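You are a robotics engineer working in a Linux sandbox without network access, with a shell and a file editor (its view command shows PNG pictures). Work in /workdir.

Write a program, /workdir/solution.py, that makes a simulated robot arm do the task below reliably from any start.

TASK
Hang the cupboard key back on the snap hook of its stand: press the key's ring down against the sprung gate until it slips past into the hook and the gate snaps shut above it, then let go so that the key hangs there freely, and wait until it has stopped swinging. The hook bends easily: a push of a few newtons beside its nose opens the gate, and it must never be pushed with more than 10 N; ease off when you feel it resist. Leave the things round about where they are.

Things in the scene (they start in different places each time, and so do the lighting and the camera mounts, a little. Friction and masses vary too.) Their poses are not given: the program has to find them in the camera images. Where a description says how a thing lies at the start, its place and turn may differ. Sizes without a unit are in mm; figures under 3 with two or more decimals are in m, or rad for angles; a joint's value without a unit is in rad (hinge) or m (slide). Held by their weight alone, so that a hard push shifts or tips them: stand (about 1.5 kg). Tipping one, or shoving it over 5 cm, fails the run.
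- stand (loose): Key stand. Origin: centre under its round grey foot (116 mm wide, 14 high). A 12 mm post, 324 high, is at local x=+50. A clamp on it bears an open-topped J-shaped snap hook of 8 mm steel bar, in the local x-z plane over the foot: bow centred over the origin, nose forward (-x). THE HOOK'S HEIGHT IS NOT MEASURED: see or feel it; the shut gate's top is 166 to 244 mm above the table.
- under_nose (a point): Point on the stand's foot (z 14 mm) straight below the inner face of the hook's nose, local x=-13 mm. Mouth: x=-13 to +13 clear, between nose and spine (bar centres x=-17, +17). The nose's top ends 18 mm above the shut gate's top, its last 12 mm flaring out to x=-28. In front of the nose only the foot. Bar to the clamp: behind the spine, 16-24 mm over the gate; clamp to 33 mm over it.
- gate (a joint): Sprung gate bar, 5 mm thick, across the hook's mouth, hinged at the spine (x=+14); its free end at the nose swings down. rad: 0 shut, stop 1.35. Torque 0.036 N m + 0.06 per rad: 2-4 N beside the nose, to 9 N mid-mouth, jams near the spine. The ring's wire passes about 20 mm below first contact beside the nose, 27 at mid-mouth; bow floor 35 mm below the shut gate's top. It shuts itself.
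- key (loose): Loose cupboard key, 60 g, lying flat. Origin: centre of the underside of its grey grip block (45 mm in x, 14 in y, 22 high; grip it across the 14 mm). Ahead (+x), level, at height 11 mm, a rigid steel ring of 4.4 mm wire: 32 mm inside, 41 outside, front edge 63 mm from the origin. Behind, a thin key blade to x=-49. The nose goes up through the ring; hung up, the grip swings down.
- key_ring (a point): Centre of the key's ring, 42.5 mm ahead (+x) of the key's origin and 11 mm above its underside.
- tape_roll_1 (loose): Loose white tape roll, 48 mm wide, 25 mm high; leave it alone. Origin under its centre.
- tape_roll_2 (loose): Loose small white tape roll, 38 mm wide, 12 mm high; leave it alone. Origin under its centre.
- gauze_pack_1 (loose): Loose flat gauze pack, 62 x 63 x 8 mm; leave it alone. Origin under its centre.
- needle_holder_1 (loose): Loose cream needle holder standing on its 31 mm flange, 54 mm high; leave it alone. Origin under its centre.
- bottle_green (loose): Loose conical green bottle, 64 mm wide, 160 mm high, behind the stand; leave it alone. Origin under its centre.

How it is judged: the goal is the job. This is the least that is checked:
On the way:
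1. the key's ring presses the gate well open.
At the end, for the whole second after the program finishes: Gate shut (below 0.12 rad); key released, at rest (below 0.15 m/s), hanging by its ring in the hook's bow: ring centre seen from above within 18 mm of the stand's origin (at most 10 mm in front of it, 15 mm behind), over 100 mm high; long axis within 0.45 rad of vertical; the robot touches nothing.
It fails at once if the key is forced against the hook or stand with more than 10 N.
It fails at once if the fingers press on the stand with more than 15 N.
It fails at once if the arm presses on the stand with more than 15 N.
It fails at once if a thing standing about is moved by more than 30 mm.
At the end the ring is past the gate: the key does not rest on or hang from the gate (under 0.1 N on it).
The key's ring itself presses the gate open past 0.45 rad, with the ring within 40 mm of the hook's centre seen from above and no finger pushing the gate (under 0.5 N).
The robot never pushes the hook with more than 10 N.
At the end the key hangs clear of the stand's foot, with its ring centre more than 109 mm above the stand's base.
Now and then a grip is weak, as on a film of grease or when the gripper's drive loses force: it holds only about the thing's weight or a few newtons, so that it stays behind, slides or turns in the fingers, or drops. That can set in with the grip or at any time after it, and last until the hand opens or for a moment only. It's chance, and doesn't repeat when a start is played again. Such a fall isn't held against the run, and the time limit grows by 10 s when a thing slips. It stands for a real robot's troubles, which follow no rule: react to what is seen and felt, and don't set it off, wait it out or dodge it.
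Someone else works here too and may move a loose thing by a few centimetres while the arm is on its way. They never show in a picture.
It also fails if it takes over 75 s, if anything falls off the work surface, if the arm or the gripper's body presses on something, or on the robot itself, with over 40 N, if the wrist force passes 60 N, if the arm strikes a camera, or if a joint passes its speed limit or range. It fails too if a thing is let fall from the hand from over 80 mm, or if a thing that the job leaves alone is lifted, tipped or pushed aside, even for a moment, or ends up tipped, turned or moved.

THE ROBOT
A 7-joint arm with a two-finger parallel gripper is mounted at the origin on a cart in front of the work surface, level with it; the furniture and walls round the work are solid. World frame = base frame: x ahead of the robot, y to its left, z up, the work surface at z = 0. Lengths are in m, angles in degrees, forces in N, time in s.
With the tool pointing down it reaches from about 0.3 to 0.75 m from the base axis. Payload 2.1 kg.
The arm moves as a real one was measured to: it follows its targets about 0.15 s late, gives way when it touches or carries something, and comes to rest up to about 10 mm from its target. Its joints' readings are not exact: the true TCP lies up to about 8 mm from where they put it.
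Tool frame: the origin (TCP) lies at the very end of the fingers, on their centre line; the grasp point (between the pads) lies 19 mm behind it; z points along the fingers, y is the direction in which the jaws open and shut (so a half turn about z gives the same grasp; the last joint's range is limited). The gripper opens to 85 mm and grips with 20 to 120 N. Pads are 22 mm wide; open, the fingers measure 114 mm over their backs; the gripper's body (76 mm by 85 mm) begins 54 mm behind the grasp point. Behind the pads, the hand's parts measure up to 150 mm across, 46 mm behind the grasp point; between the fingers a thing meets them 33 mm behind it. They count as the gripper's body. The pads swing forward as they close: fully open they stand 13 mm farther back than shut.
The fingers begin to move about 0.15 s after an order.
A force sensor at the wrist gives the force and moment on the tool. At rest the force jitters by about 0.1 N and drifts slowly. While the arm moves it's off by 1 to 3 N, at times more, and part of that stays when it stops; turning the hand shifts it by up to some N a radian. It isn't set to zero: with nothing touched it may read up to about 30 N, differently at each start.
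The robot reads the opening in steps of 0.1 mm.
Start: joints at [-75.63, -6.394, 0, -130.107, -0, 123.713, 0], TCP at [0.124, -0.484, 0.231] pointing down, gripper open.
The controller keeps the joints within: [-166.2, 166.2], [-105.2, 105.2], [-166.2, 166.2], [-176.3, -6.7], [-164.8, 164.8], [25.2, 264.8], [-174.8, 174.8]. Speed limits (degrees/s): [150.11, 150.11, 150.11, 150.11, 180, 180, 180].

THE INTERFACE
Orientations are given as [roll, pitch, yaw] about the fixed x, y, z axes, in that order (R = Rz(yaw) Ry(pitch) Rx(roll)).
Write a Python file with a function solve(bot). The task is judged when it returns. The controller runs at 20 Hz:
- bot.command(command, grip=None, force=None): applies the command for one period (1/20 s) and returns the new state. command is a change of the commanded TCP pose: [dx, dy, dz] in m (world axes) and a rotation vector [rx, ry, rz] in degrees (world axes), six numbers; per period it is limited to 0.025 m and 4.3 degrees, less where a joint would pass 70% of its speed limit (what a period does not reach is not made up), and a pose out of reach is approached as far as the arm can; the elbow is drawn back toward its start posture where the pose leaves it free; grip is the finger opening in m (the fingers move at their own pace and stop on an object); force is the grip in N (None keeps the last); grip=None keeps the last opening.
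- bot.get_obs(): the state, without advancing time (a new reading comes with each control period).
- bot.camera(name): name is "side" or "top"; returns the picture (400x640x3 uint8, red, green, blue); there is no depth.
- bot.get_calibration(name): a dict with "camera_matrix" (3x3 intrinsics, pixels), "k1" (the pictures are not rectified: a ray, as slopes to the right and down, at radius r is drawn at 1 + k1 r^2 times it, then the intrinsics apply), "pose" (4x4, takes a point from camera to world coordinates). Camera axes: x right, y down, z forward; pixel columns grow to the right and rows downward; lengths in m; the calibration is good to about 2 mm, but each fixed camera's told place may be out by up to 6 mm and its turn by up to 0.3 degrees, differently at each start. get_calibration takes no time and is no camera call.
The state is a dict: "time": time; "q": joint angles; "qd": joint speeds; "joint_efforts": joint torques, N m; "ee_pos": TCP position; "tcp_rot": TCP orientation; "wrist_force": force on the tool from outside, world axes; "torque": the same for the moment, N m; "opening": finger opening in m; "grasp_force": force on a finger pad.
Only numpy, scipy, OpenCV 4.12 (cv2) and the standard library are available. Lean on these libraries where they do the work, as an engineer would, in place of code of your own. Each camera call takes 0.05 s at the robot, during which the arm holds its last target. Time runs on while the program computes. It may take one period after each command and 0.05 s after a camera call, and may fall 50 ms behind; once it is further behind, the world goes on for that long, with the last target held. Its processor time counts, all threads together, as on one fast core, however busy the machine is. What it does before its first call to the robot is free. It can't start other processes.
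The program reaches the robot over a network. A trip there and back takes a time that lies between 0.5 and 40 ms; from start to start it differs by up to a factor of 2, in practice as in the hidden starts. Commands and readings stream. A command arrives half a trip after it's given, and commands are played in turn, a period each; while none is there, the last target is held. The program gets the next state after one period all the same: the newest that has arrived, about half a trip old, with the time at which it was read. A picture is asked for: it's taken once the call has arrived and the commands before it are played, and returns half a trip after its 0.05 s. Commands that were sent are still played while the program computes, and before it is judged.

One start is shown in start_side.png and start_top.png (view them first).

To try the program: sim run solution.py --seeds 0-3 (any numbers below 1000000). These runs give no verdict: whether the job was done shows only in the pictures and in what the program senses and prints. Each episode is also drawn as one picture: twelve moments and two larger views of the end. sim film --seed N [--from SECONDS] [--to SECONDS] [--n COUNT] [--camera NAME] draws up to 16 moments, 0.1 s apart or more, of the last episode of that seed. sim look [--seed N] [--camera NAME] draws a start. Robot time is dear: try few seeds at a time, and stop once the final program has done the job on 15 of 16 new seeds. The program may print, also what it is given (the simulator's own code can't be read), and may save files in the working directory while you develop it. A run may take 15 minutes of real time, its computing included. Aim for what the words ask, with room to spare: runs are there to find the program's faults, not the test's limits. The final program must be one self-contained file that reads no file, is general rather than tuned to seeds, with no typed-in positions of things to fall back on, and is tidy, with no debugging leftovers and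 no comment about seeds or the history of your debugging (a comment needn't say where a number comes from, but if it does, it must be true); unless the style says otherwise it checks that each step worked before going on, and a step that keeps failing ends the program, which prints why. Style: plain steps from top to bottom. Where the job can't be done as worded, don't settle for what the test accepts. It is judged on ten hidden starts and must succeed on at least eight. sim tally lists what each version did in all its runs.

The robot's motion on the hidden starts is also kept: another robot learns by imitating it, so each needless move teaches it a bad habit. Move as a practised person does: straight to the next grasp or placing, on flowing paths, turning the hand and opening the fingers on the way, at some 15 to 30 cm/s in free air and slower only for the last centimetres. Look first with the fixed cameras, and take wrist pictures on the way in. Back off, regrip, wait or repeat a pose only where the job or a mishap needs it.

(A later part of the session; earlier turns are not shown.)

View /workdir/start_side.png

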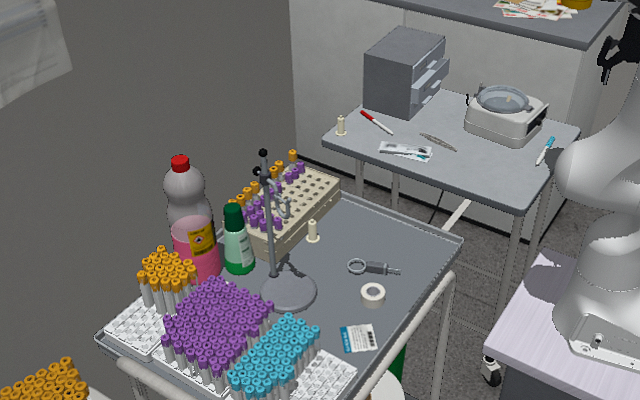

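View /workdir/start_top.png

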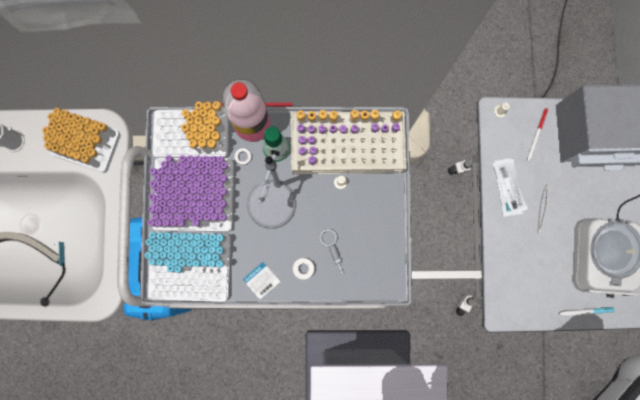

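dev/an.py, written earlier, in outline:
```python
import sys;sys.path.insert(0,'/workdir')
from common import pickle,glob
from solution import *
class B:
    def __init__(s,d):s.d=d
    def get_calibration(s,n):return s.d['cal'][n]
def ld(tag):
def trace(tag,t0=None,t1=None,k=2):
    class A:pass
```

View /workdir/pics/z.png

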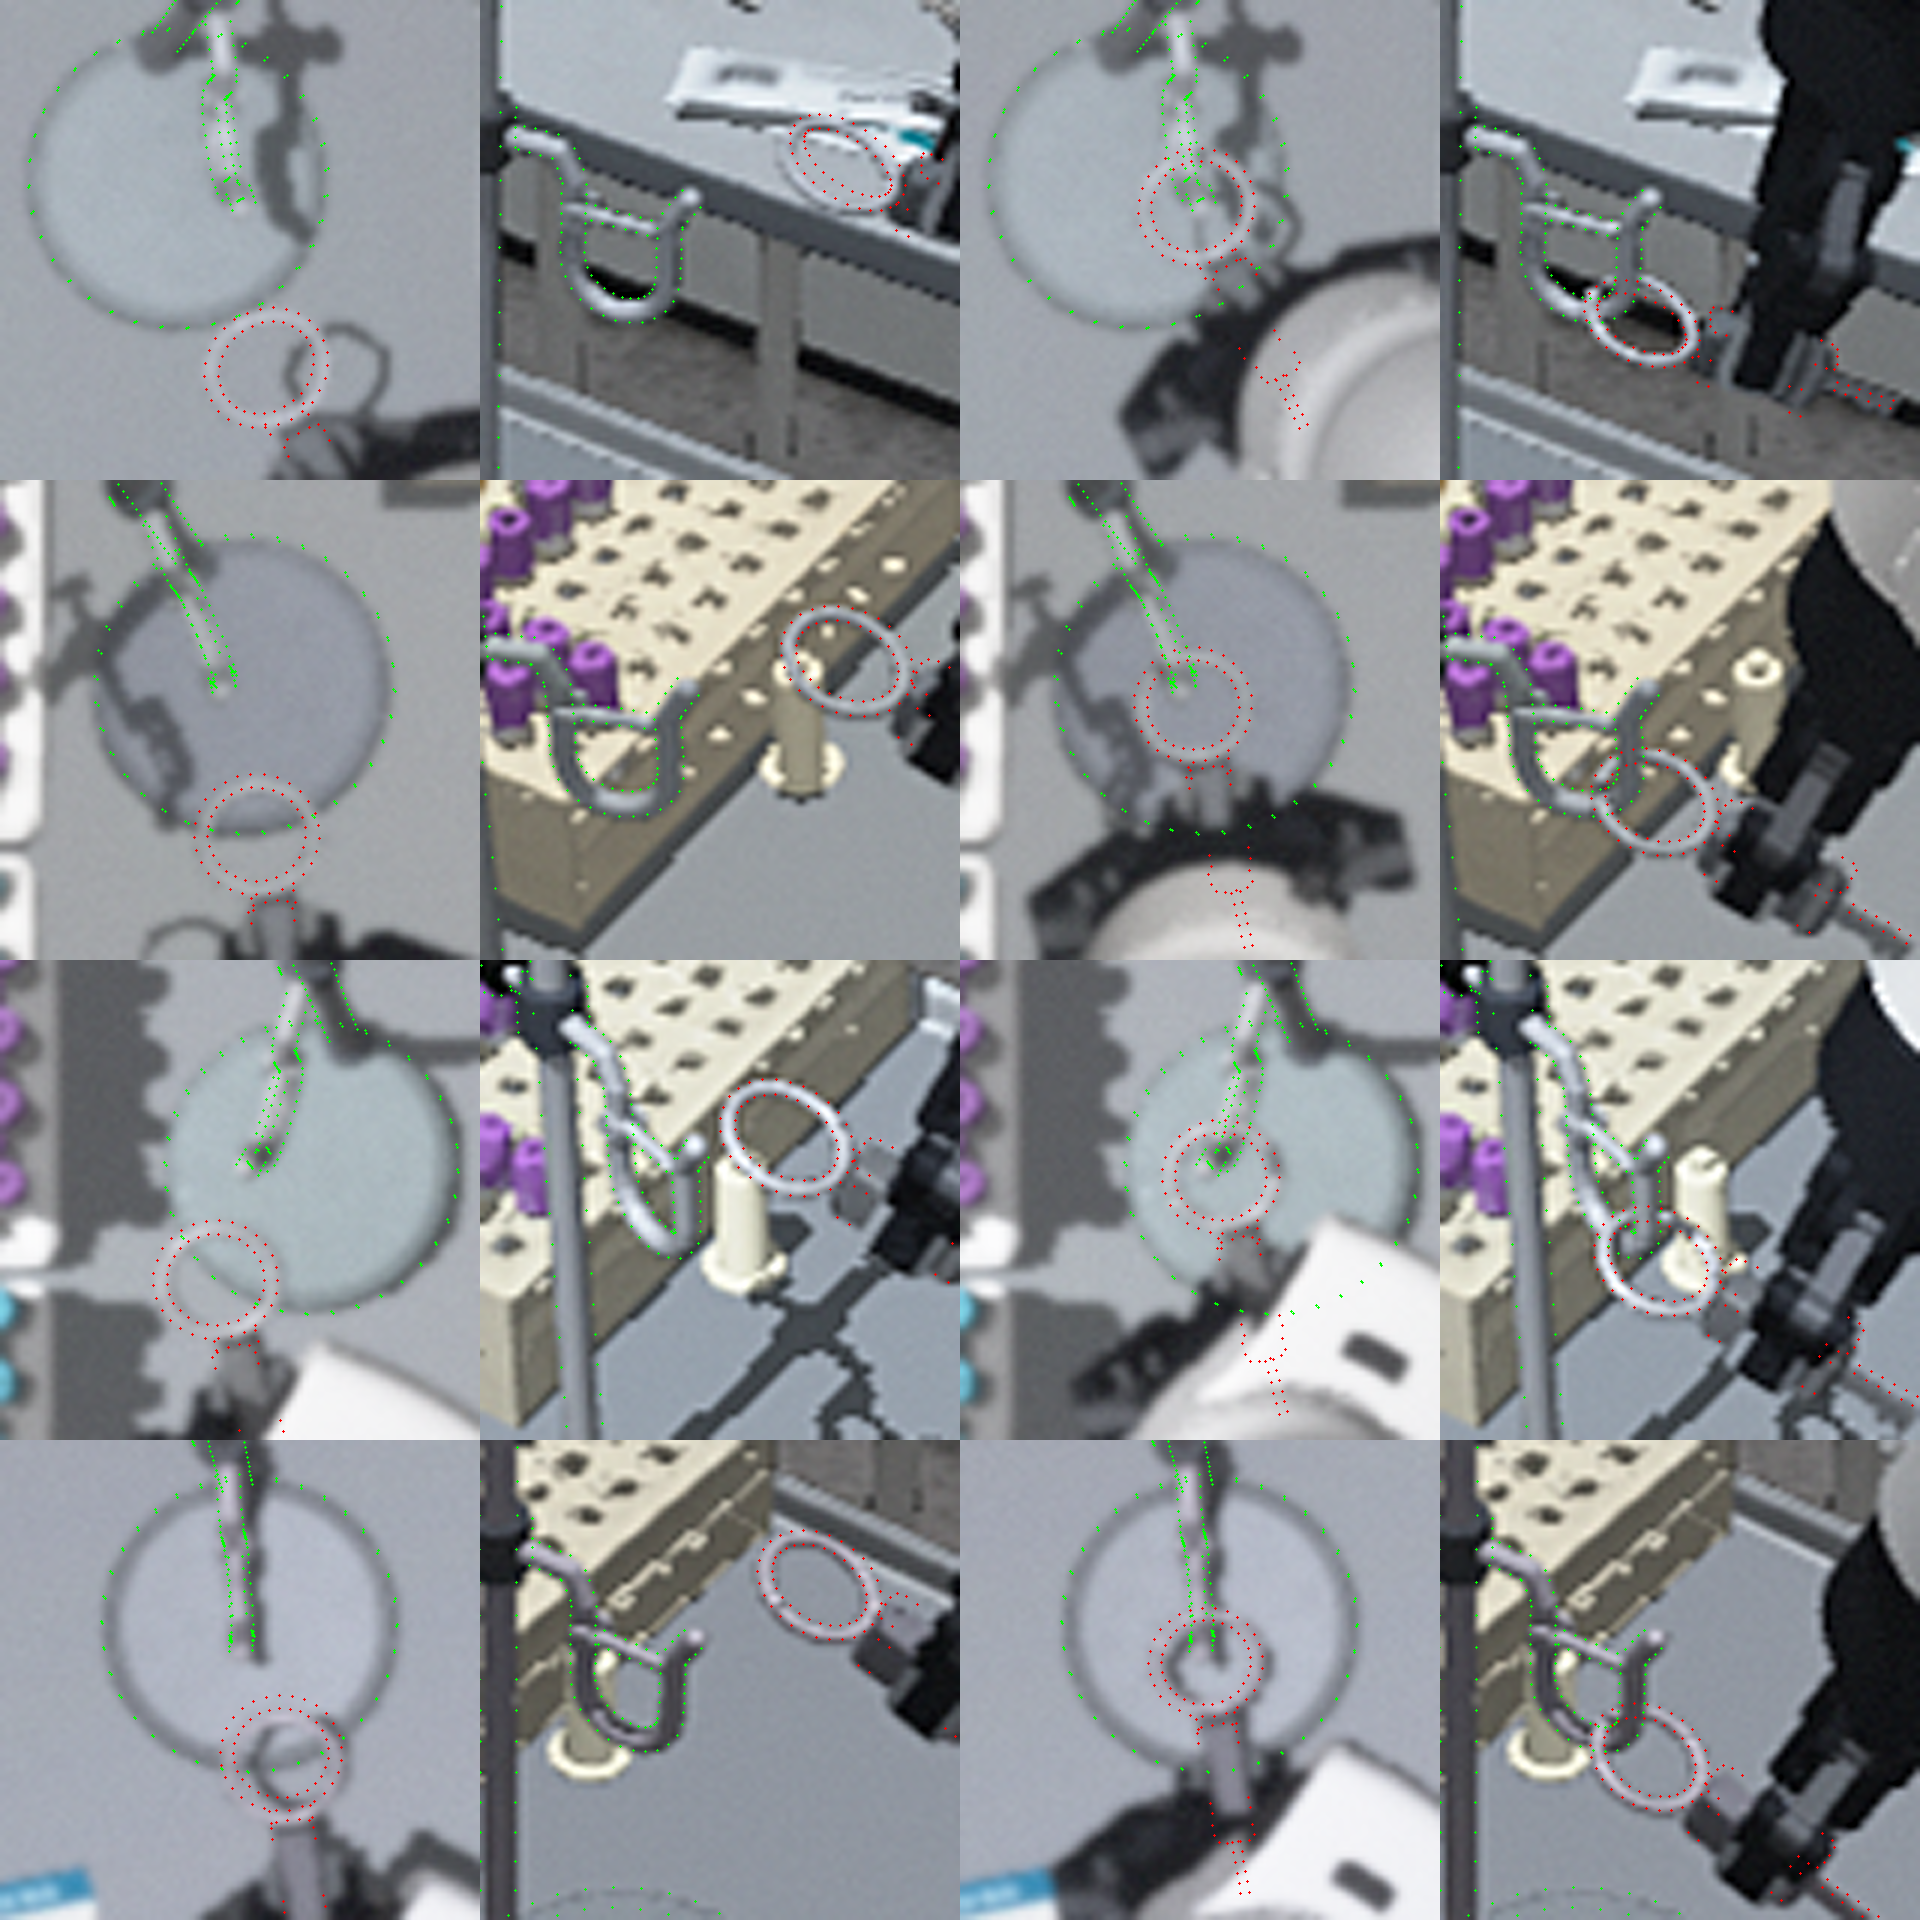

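```bash
cd /workdir; sim film --seed 2 --from 11.0 --to 12.5 --n 16; cd dev; cat >> an.py <<'E'
def hung(tags):
    T=[]
    for tag in tags:
        d,e=ld(tag);im=d['pics'][-1][1];p=e.side.project(on_hook(e.stand,(0,-.07))[None])[0][0].round().astype(int)-40
        T.append(cv2.resize(im[p[1]:p[1]+80,p[0]:p[0]+80,::-1],None,fx=5,fy=5,interpolation=cv2.INTER_CUBIC))
    while len(T)%4:T.append(T[0]*0)
    cv2.imwrite('/workdir/pics/k.png',np.vstack([np.hstack(T[i:i+4]) for i in range(0,len(T),4)]))
def fmax(tag):
    d,e=ld(tag);F=np.array([s['wrist_force']-z for s,p,tr,z,g in d['log']]);t=np.array([l[0]['time'] for l in d['log']]);out=[]
    for n,a,b,*_ in d['ev']:
        if n in('pick_up','carry','press_into_hook'):
            m=np.where((t>a+(2.5 if n=='pick_up' else 0))&(t<=b))[0];i=m[np.linalg.norm(F[m],axis=1).argmax()];out.append('%s %.1fN@%.2f z%.0f'%(n[:5],np.linalg.norm(F[i]),t[i],d['log'][i][0]['ee_pos'][2]*1e3))
    Q=np.array([l[0]['q'] for l in d['log']]);print(tag,out,'q4',Q[:,3].min().round(),'q7',abs(Q[:,6]).max().round(),'q5',abs(Q[:,4]).max().round())
E
python3 -c "
from an import *
T=[66149,65925,52197,67448];hung(T);[fmax(t) for t in T];trace(67448,3.6,5.8)"
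```

View /workdir/pics/k.png

```text
picture: /workdir/pics/part_0_2.png
66149 ['pick_ 21.8N@5.69 z10', 'carry 5.7N@5.84 z11', 'press 2.9N@10.50 z187'] q4 -166.0 q7 147.0 q5 38.0
65925 ['pick_ 13.7N@5.78 z4', 'carry 4.9N@8.97 z211', 'press 3.2N@11.55 z153'] q4 -160.0 q7 144.0 q5 40.0
52197 ['pick_ 10.8N@5.47 z5', 'carry 7.0N@5.57 z5', 'press 3.5N@10.06 z170'] q4 -158.0 q7 41.0 q5 27.0
67448 ['pick_ 2.3N@5.50 z4', 'carry 3.8N@7.30 z199', 'press 4.1N@9.90 z128'] q4 -169.0 q7 38.0 q5 21.0
3.60 wire [  -0.2 -182.9  -34.3] F [-0.8  0.6  0.6] err [-14.5  -6.1  22.7] trim [ 6.   6.9 -1.9] z 133.3 op 44.0 0 [-148.   -7.]
3.70 wire [   8.4 -171.8  -48.8] F [0.4 0.5 0.1] err [-10.1  -1.2  21.2] trim [ 6.6  6.4 -2.8] z 119.1 op 44.0 0 [-147.   -6.]
3.80 wire [  14.2 -164.2  -63.6] F [ 0.3  1.4 -0.3] err [-5.8  4.3 17.3] trim [ 7.1  5.6 -3.7] z 104.5 op 44.0 0 [-146.   -5.]
4.05 wire [  19.8 -162.3  -88.6] F [-0.8 -0.9 -0.9] err [ 1.8  2.1 -2.5] trim [ 7.4  4.2 -3.5] z 80.0 op 44.0 0 [-145.   -4.]
4.15 wire [  20.8 -162.2  -89.2] F [-0.5 -1.6 -0.1] err [ 7.1 -5.1  5.3] trim [ 7.   3.1 -2. ] z 79.4 op 44.0 0 [-145.   -4.]
4.25 wire [  19.3 -156.9  -91.5] F [-0.  -1.4  0.5] err [ 8.8 -6.  13. ] trim [ 6.   3.2 -2.1] z 77.2 op 44.0 0 [-145.   -3.]
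4.35 wire [  14.9 -149.1  -98.2] F [-0.6 -1.   0.1] err [ 6.  -2.2 17.5] trim [ 5.   3.2 -3.2] z 70.6 op 44.0 0 [-146.   -2.]
4.45 wire [   9.7 -143.2 -108.6] F [-1.4  0.1  0.7] err [ 1.2  1.9 18.5] trim [ 4.5  2.7 -4.6] z 60.2 op 44.0 0 [-147.   -1.]
4.55 wire [   6.2 -141.4 -120.9] F [-1.1  0.7  0.1] err [-2.4  3.3 14.8] trim [ 4.7  1.8 -6. ] z 47.9 op 44.0 0 [-148.    1.]
4.65 wire [   5.2 -142.6 -132.9] F [-0.4 -0.2 -0.1] err [-3.3  2.1  7.3] trim [ 5.5  0.8 -7.1] z 35.8 op 44.0 0 [-148.    2.]
4.75 wire [   5.1 -144.7 -142.5] F [-0.6 -0.5 -0.7] err [-3.2  0.2  2.6] trim [ 6.5  0.3 -7. ] z 26.1 op 44.0 0 [-148.    2.]
4.85 wire [   5.7 -146.1 -148.8] F [-1.  -0.2 -1.1] err [-2.5 -1.1  1.1] trim [ 7.5  0.3 -5.9] z 19.6 op 44.0 0 [-148.    3.]
4.95 wire [   7.1 -146.6 -152.7] F [-1.3 -0.5 -0.4] err [-1.1 -1.4  2.1] trim [ 8.2  0.6 -4.7] z 15.6 op 44.0 0 [-147.    3.]
5.05 wire [   8.5 -146.3 -155.5] F [-0.6 -0.8 -0.4] err [ 0.3 -1.   4.1] trim [ 8.4  1.1 -3.9] z 12.6 op 44.0 0 [-147.    3.]
5.15 wire [   9.2 -145.7 -158.5] F [-0.5 -0.6  0. ] err [ 1.  -0.4  3.5] trim [ 8.2  1.4 -3.8] z 9.5 op 44.0 0 [-147.    4.]
5.25 wire [   9.4 -145.2 -161.7] F [-0.6 -0.9 -0.3] err [1.2 0.1 0.3] trim [ 7.8  1.4 -3.8] z 6.3 op 44.0 0 [-147.    4.]
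5.35 wire [   9.6 -145.  -163.6] F [-0.5 -0.5 -0.4] err [ 1.3  0.4 -1.6] trim [ 7.4  1.3 -3.2] z 4.4 op 36.8 0 [-147.    4.]
5.45 wire [   9.9 -145.1 -163.9] F [-0.6 -0.6 -0.1] err [ 1.6  0.2 -2. ] trim [ 6.8  1.2 -2.3] z 4.0 op 21.9 0 [-147.    4.]
5.55 wire [  10.7 -145.3 -163.3] F [-0.1 -0.7 -0.1] err [ 2.5  0.1 -1.5] trim [ 6.1  1.1 -1.4] z 4.5 op 12.2 80 [-147.    4.]
5.65 wire [  10.8 -145.6 -163.4] F [-0.5 -0.5 -0.7] err [ 2.6 -0.3 -3.1] trim [ 5.1  1.  -0.7] z 4.4 op 12.2 80 [-147.    4.]
5.75 wire [  10.7 -145.9 -163.5] F [-0.7 -0.3  0.8] err [  2.6  -0.9 -10.7] trim [4.1 1.  0.4] z 4.3 op 12.2 80 [-147.    4.]
```

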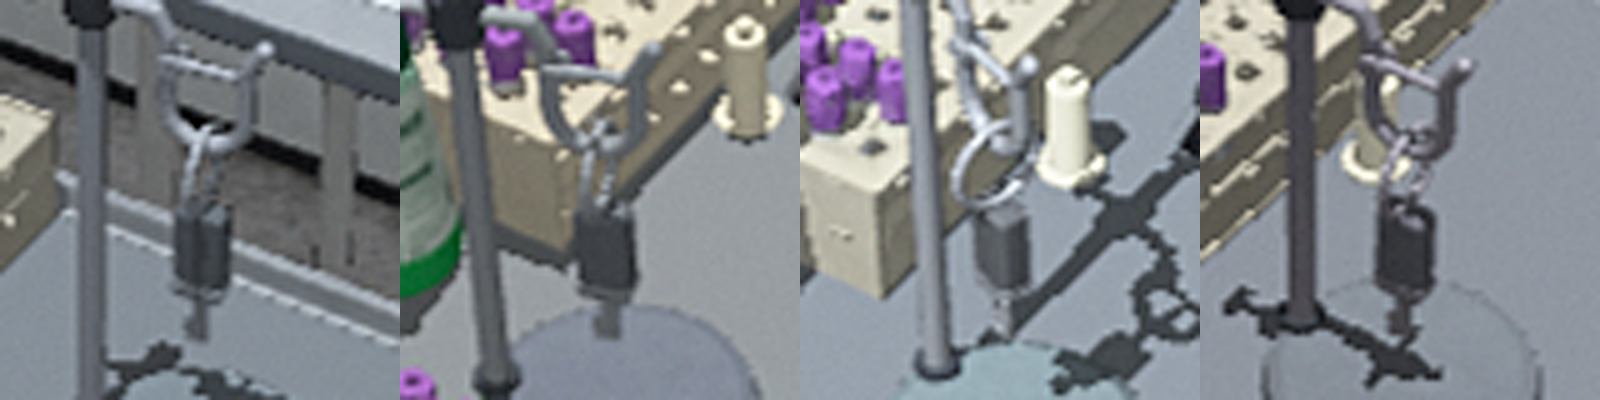

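View /workdir/pics/part_0_2.png

```bash
cd /workdir; sim tally
```

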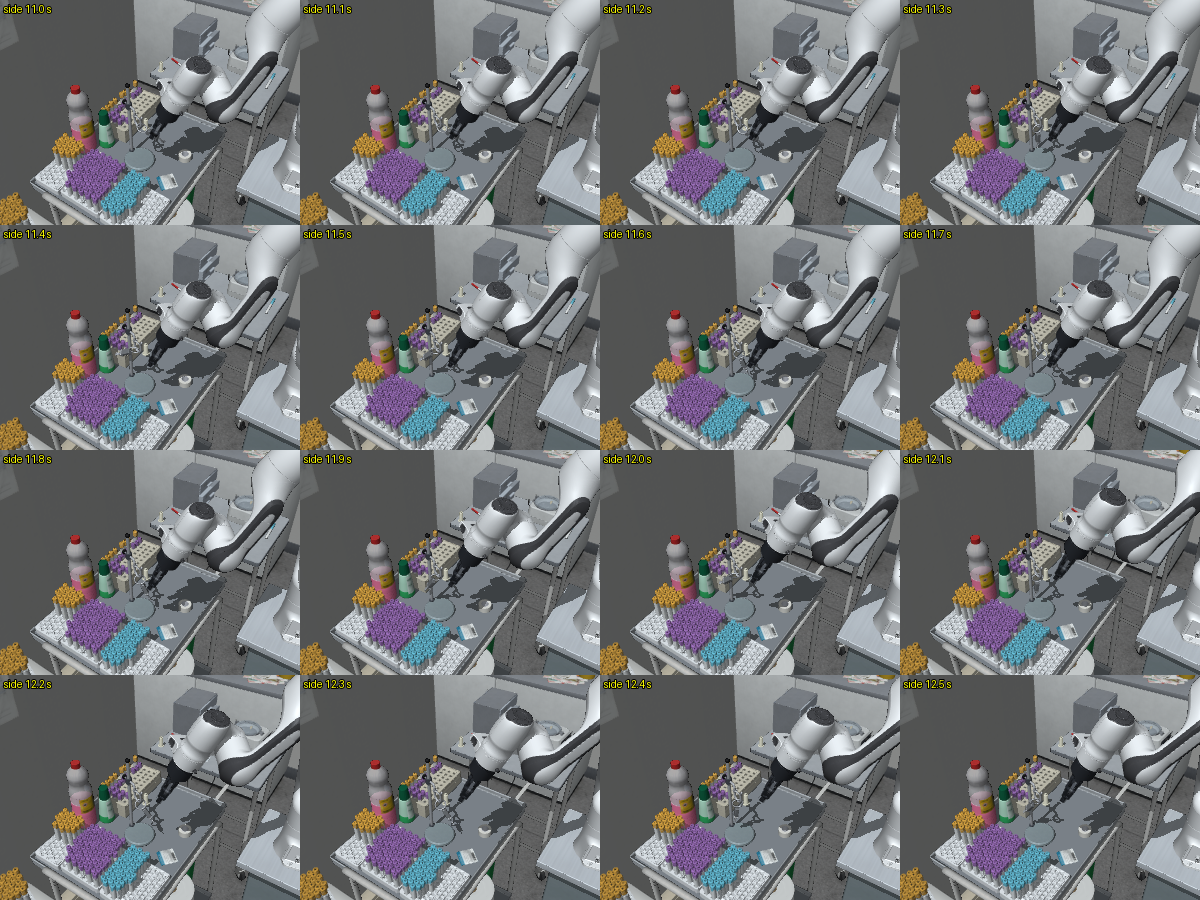

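```text
version 1, dev/grab.py: 2 runs, on seeds 0-1; peak wrist force 0 N, highest fall 0 mm, largest shift of a thing to be left alone 0 mm
version 2, dev/grab.py: 10 runs, on seeds 2-11; peak wrist force 0 N, highest fall 0 mm, largest shift of a thing to be left alone 0 mm
version 3, dev/proto.py: 4 runs, on seeds 1-4; peak wrist force 6 N, highest fall 0 mm, largest shift of a thing to be left alone 8 mm
version 4, dev/rec.py: 4 runs, on seeds 0-3; peak wrist force 13 N, highest fall 9 mm, largest shift of a thing to be left alone 0 mm
The program as it stands hasn't run.
```

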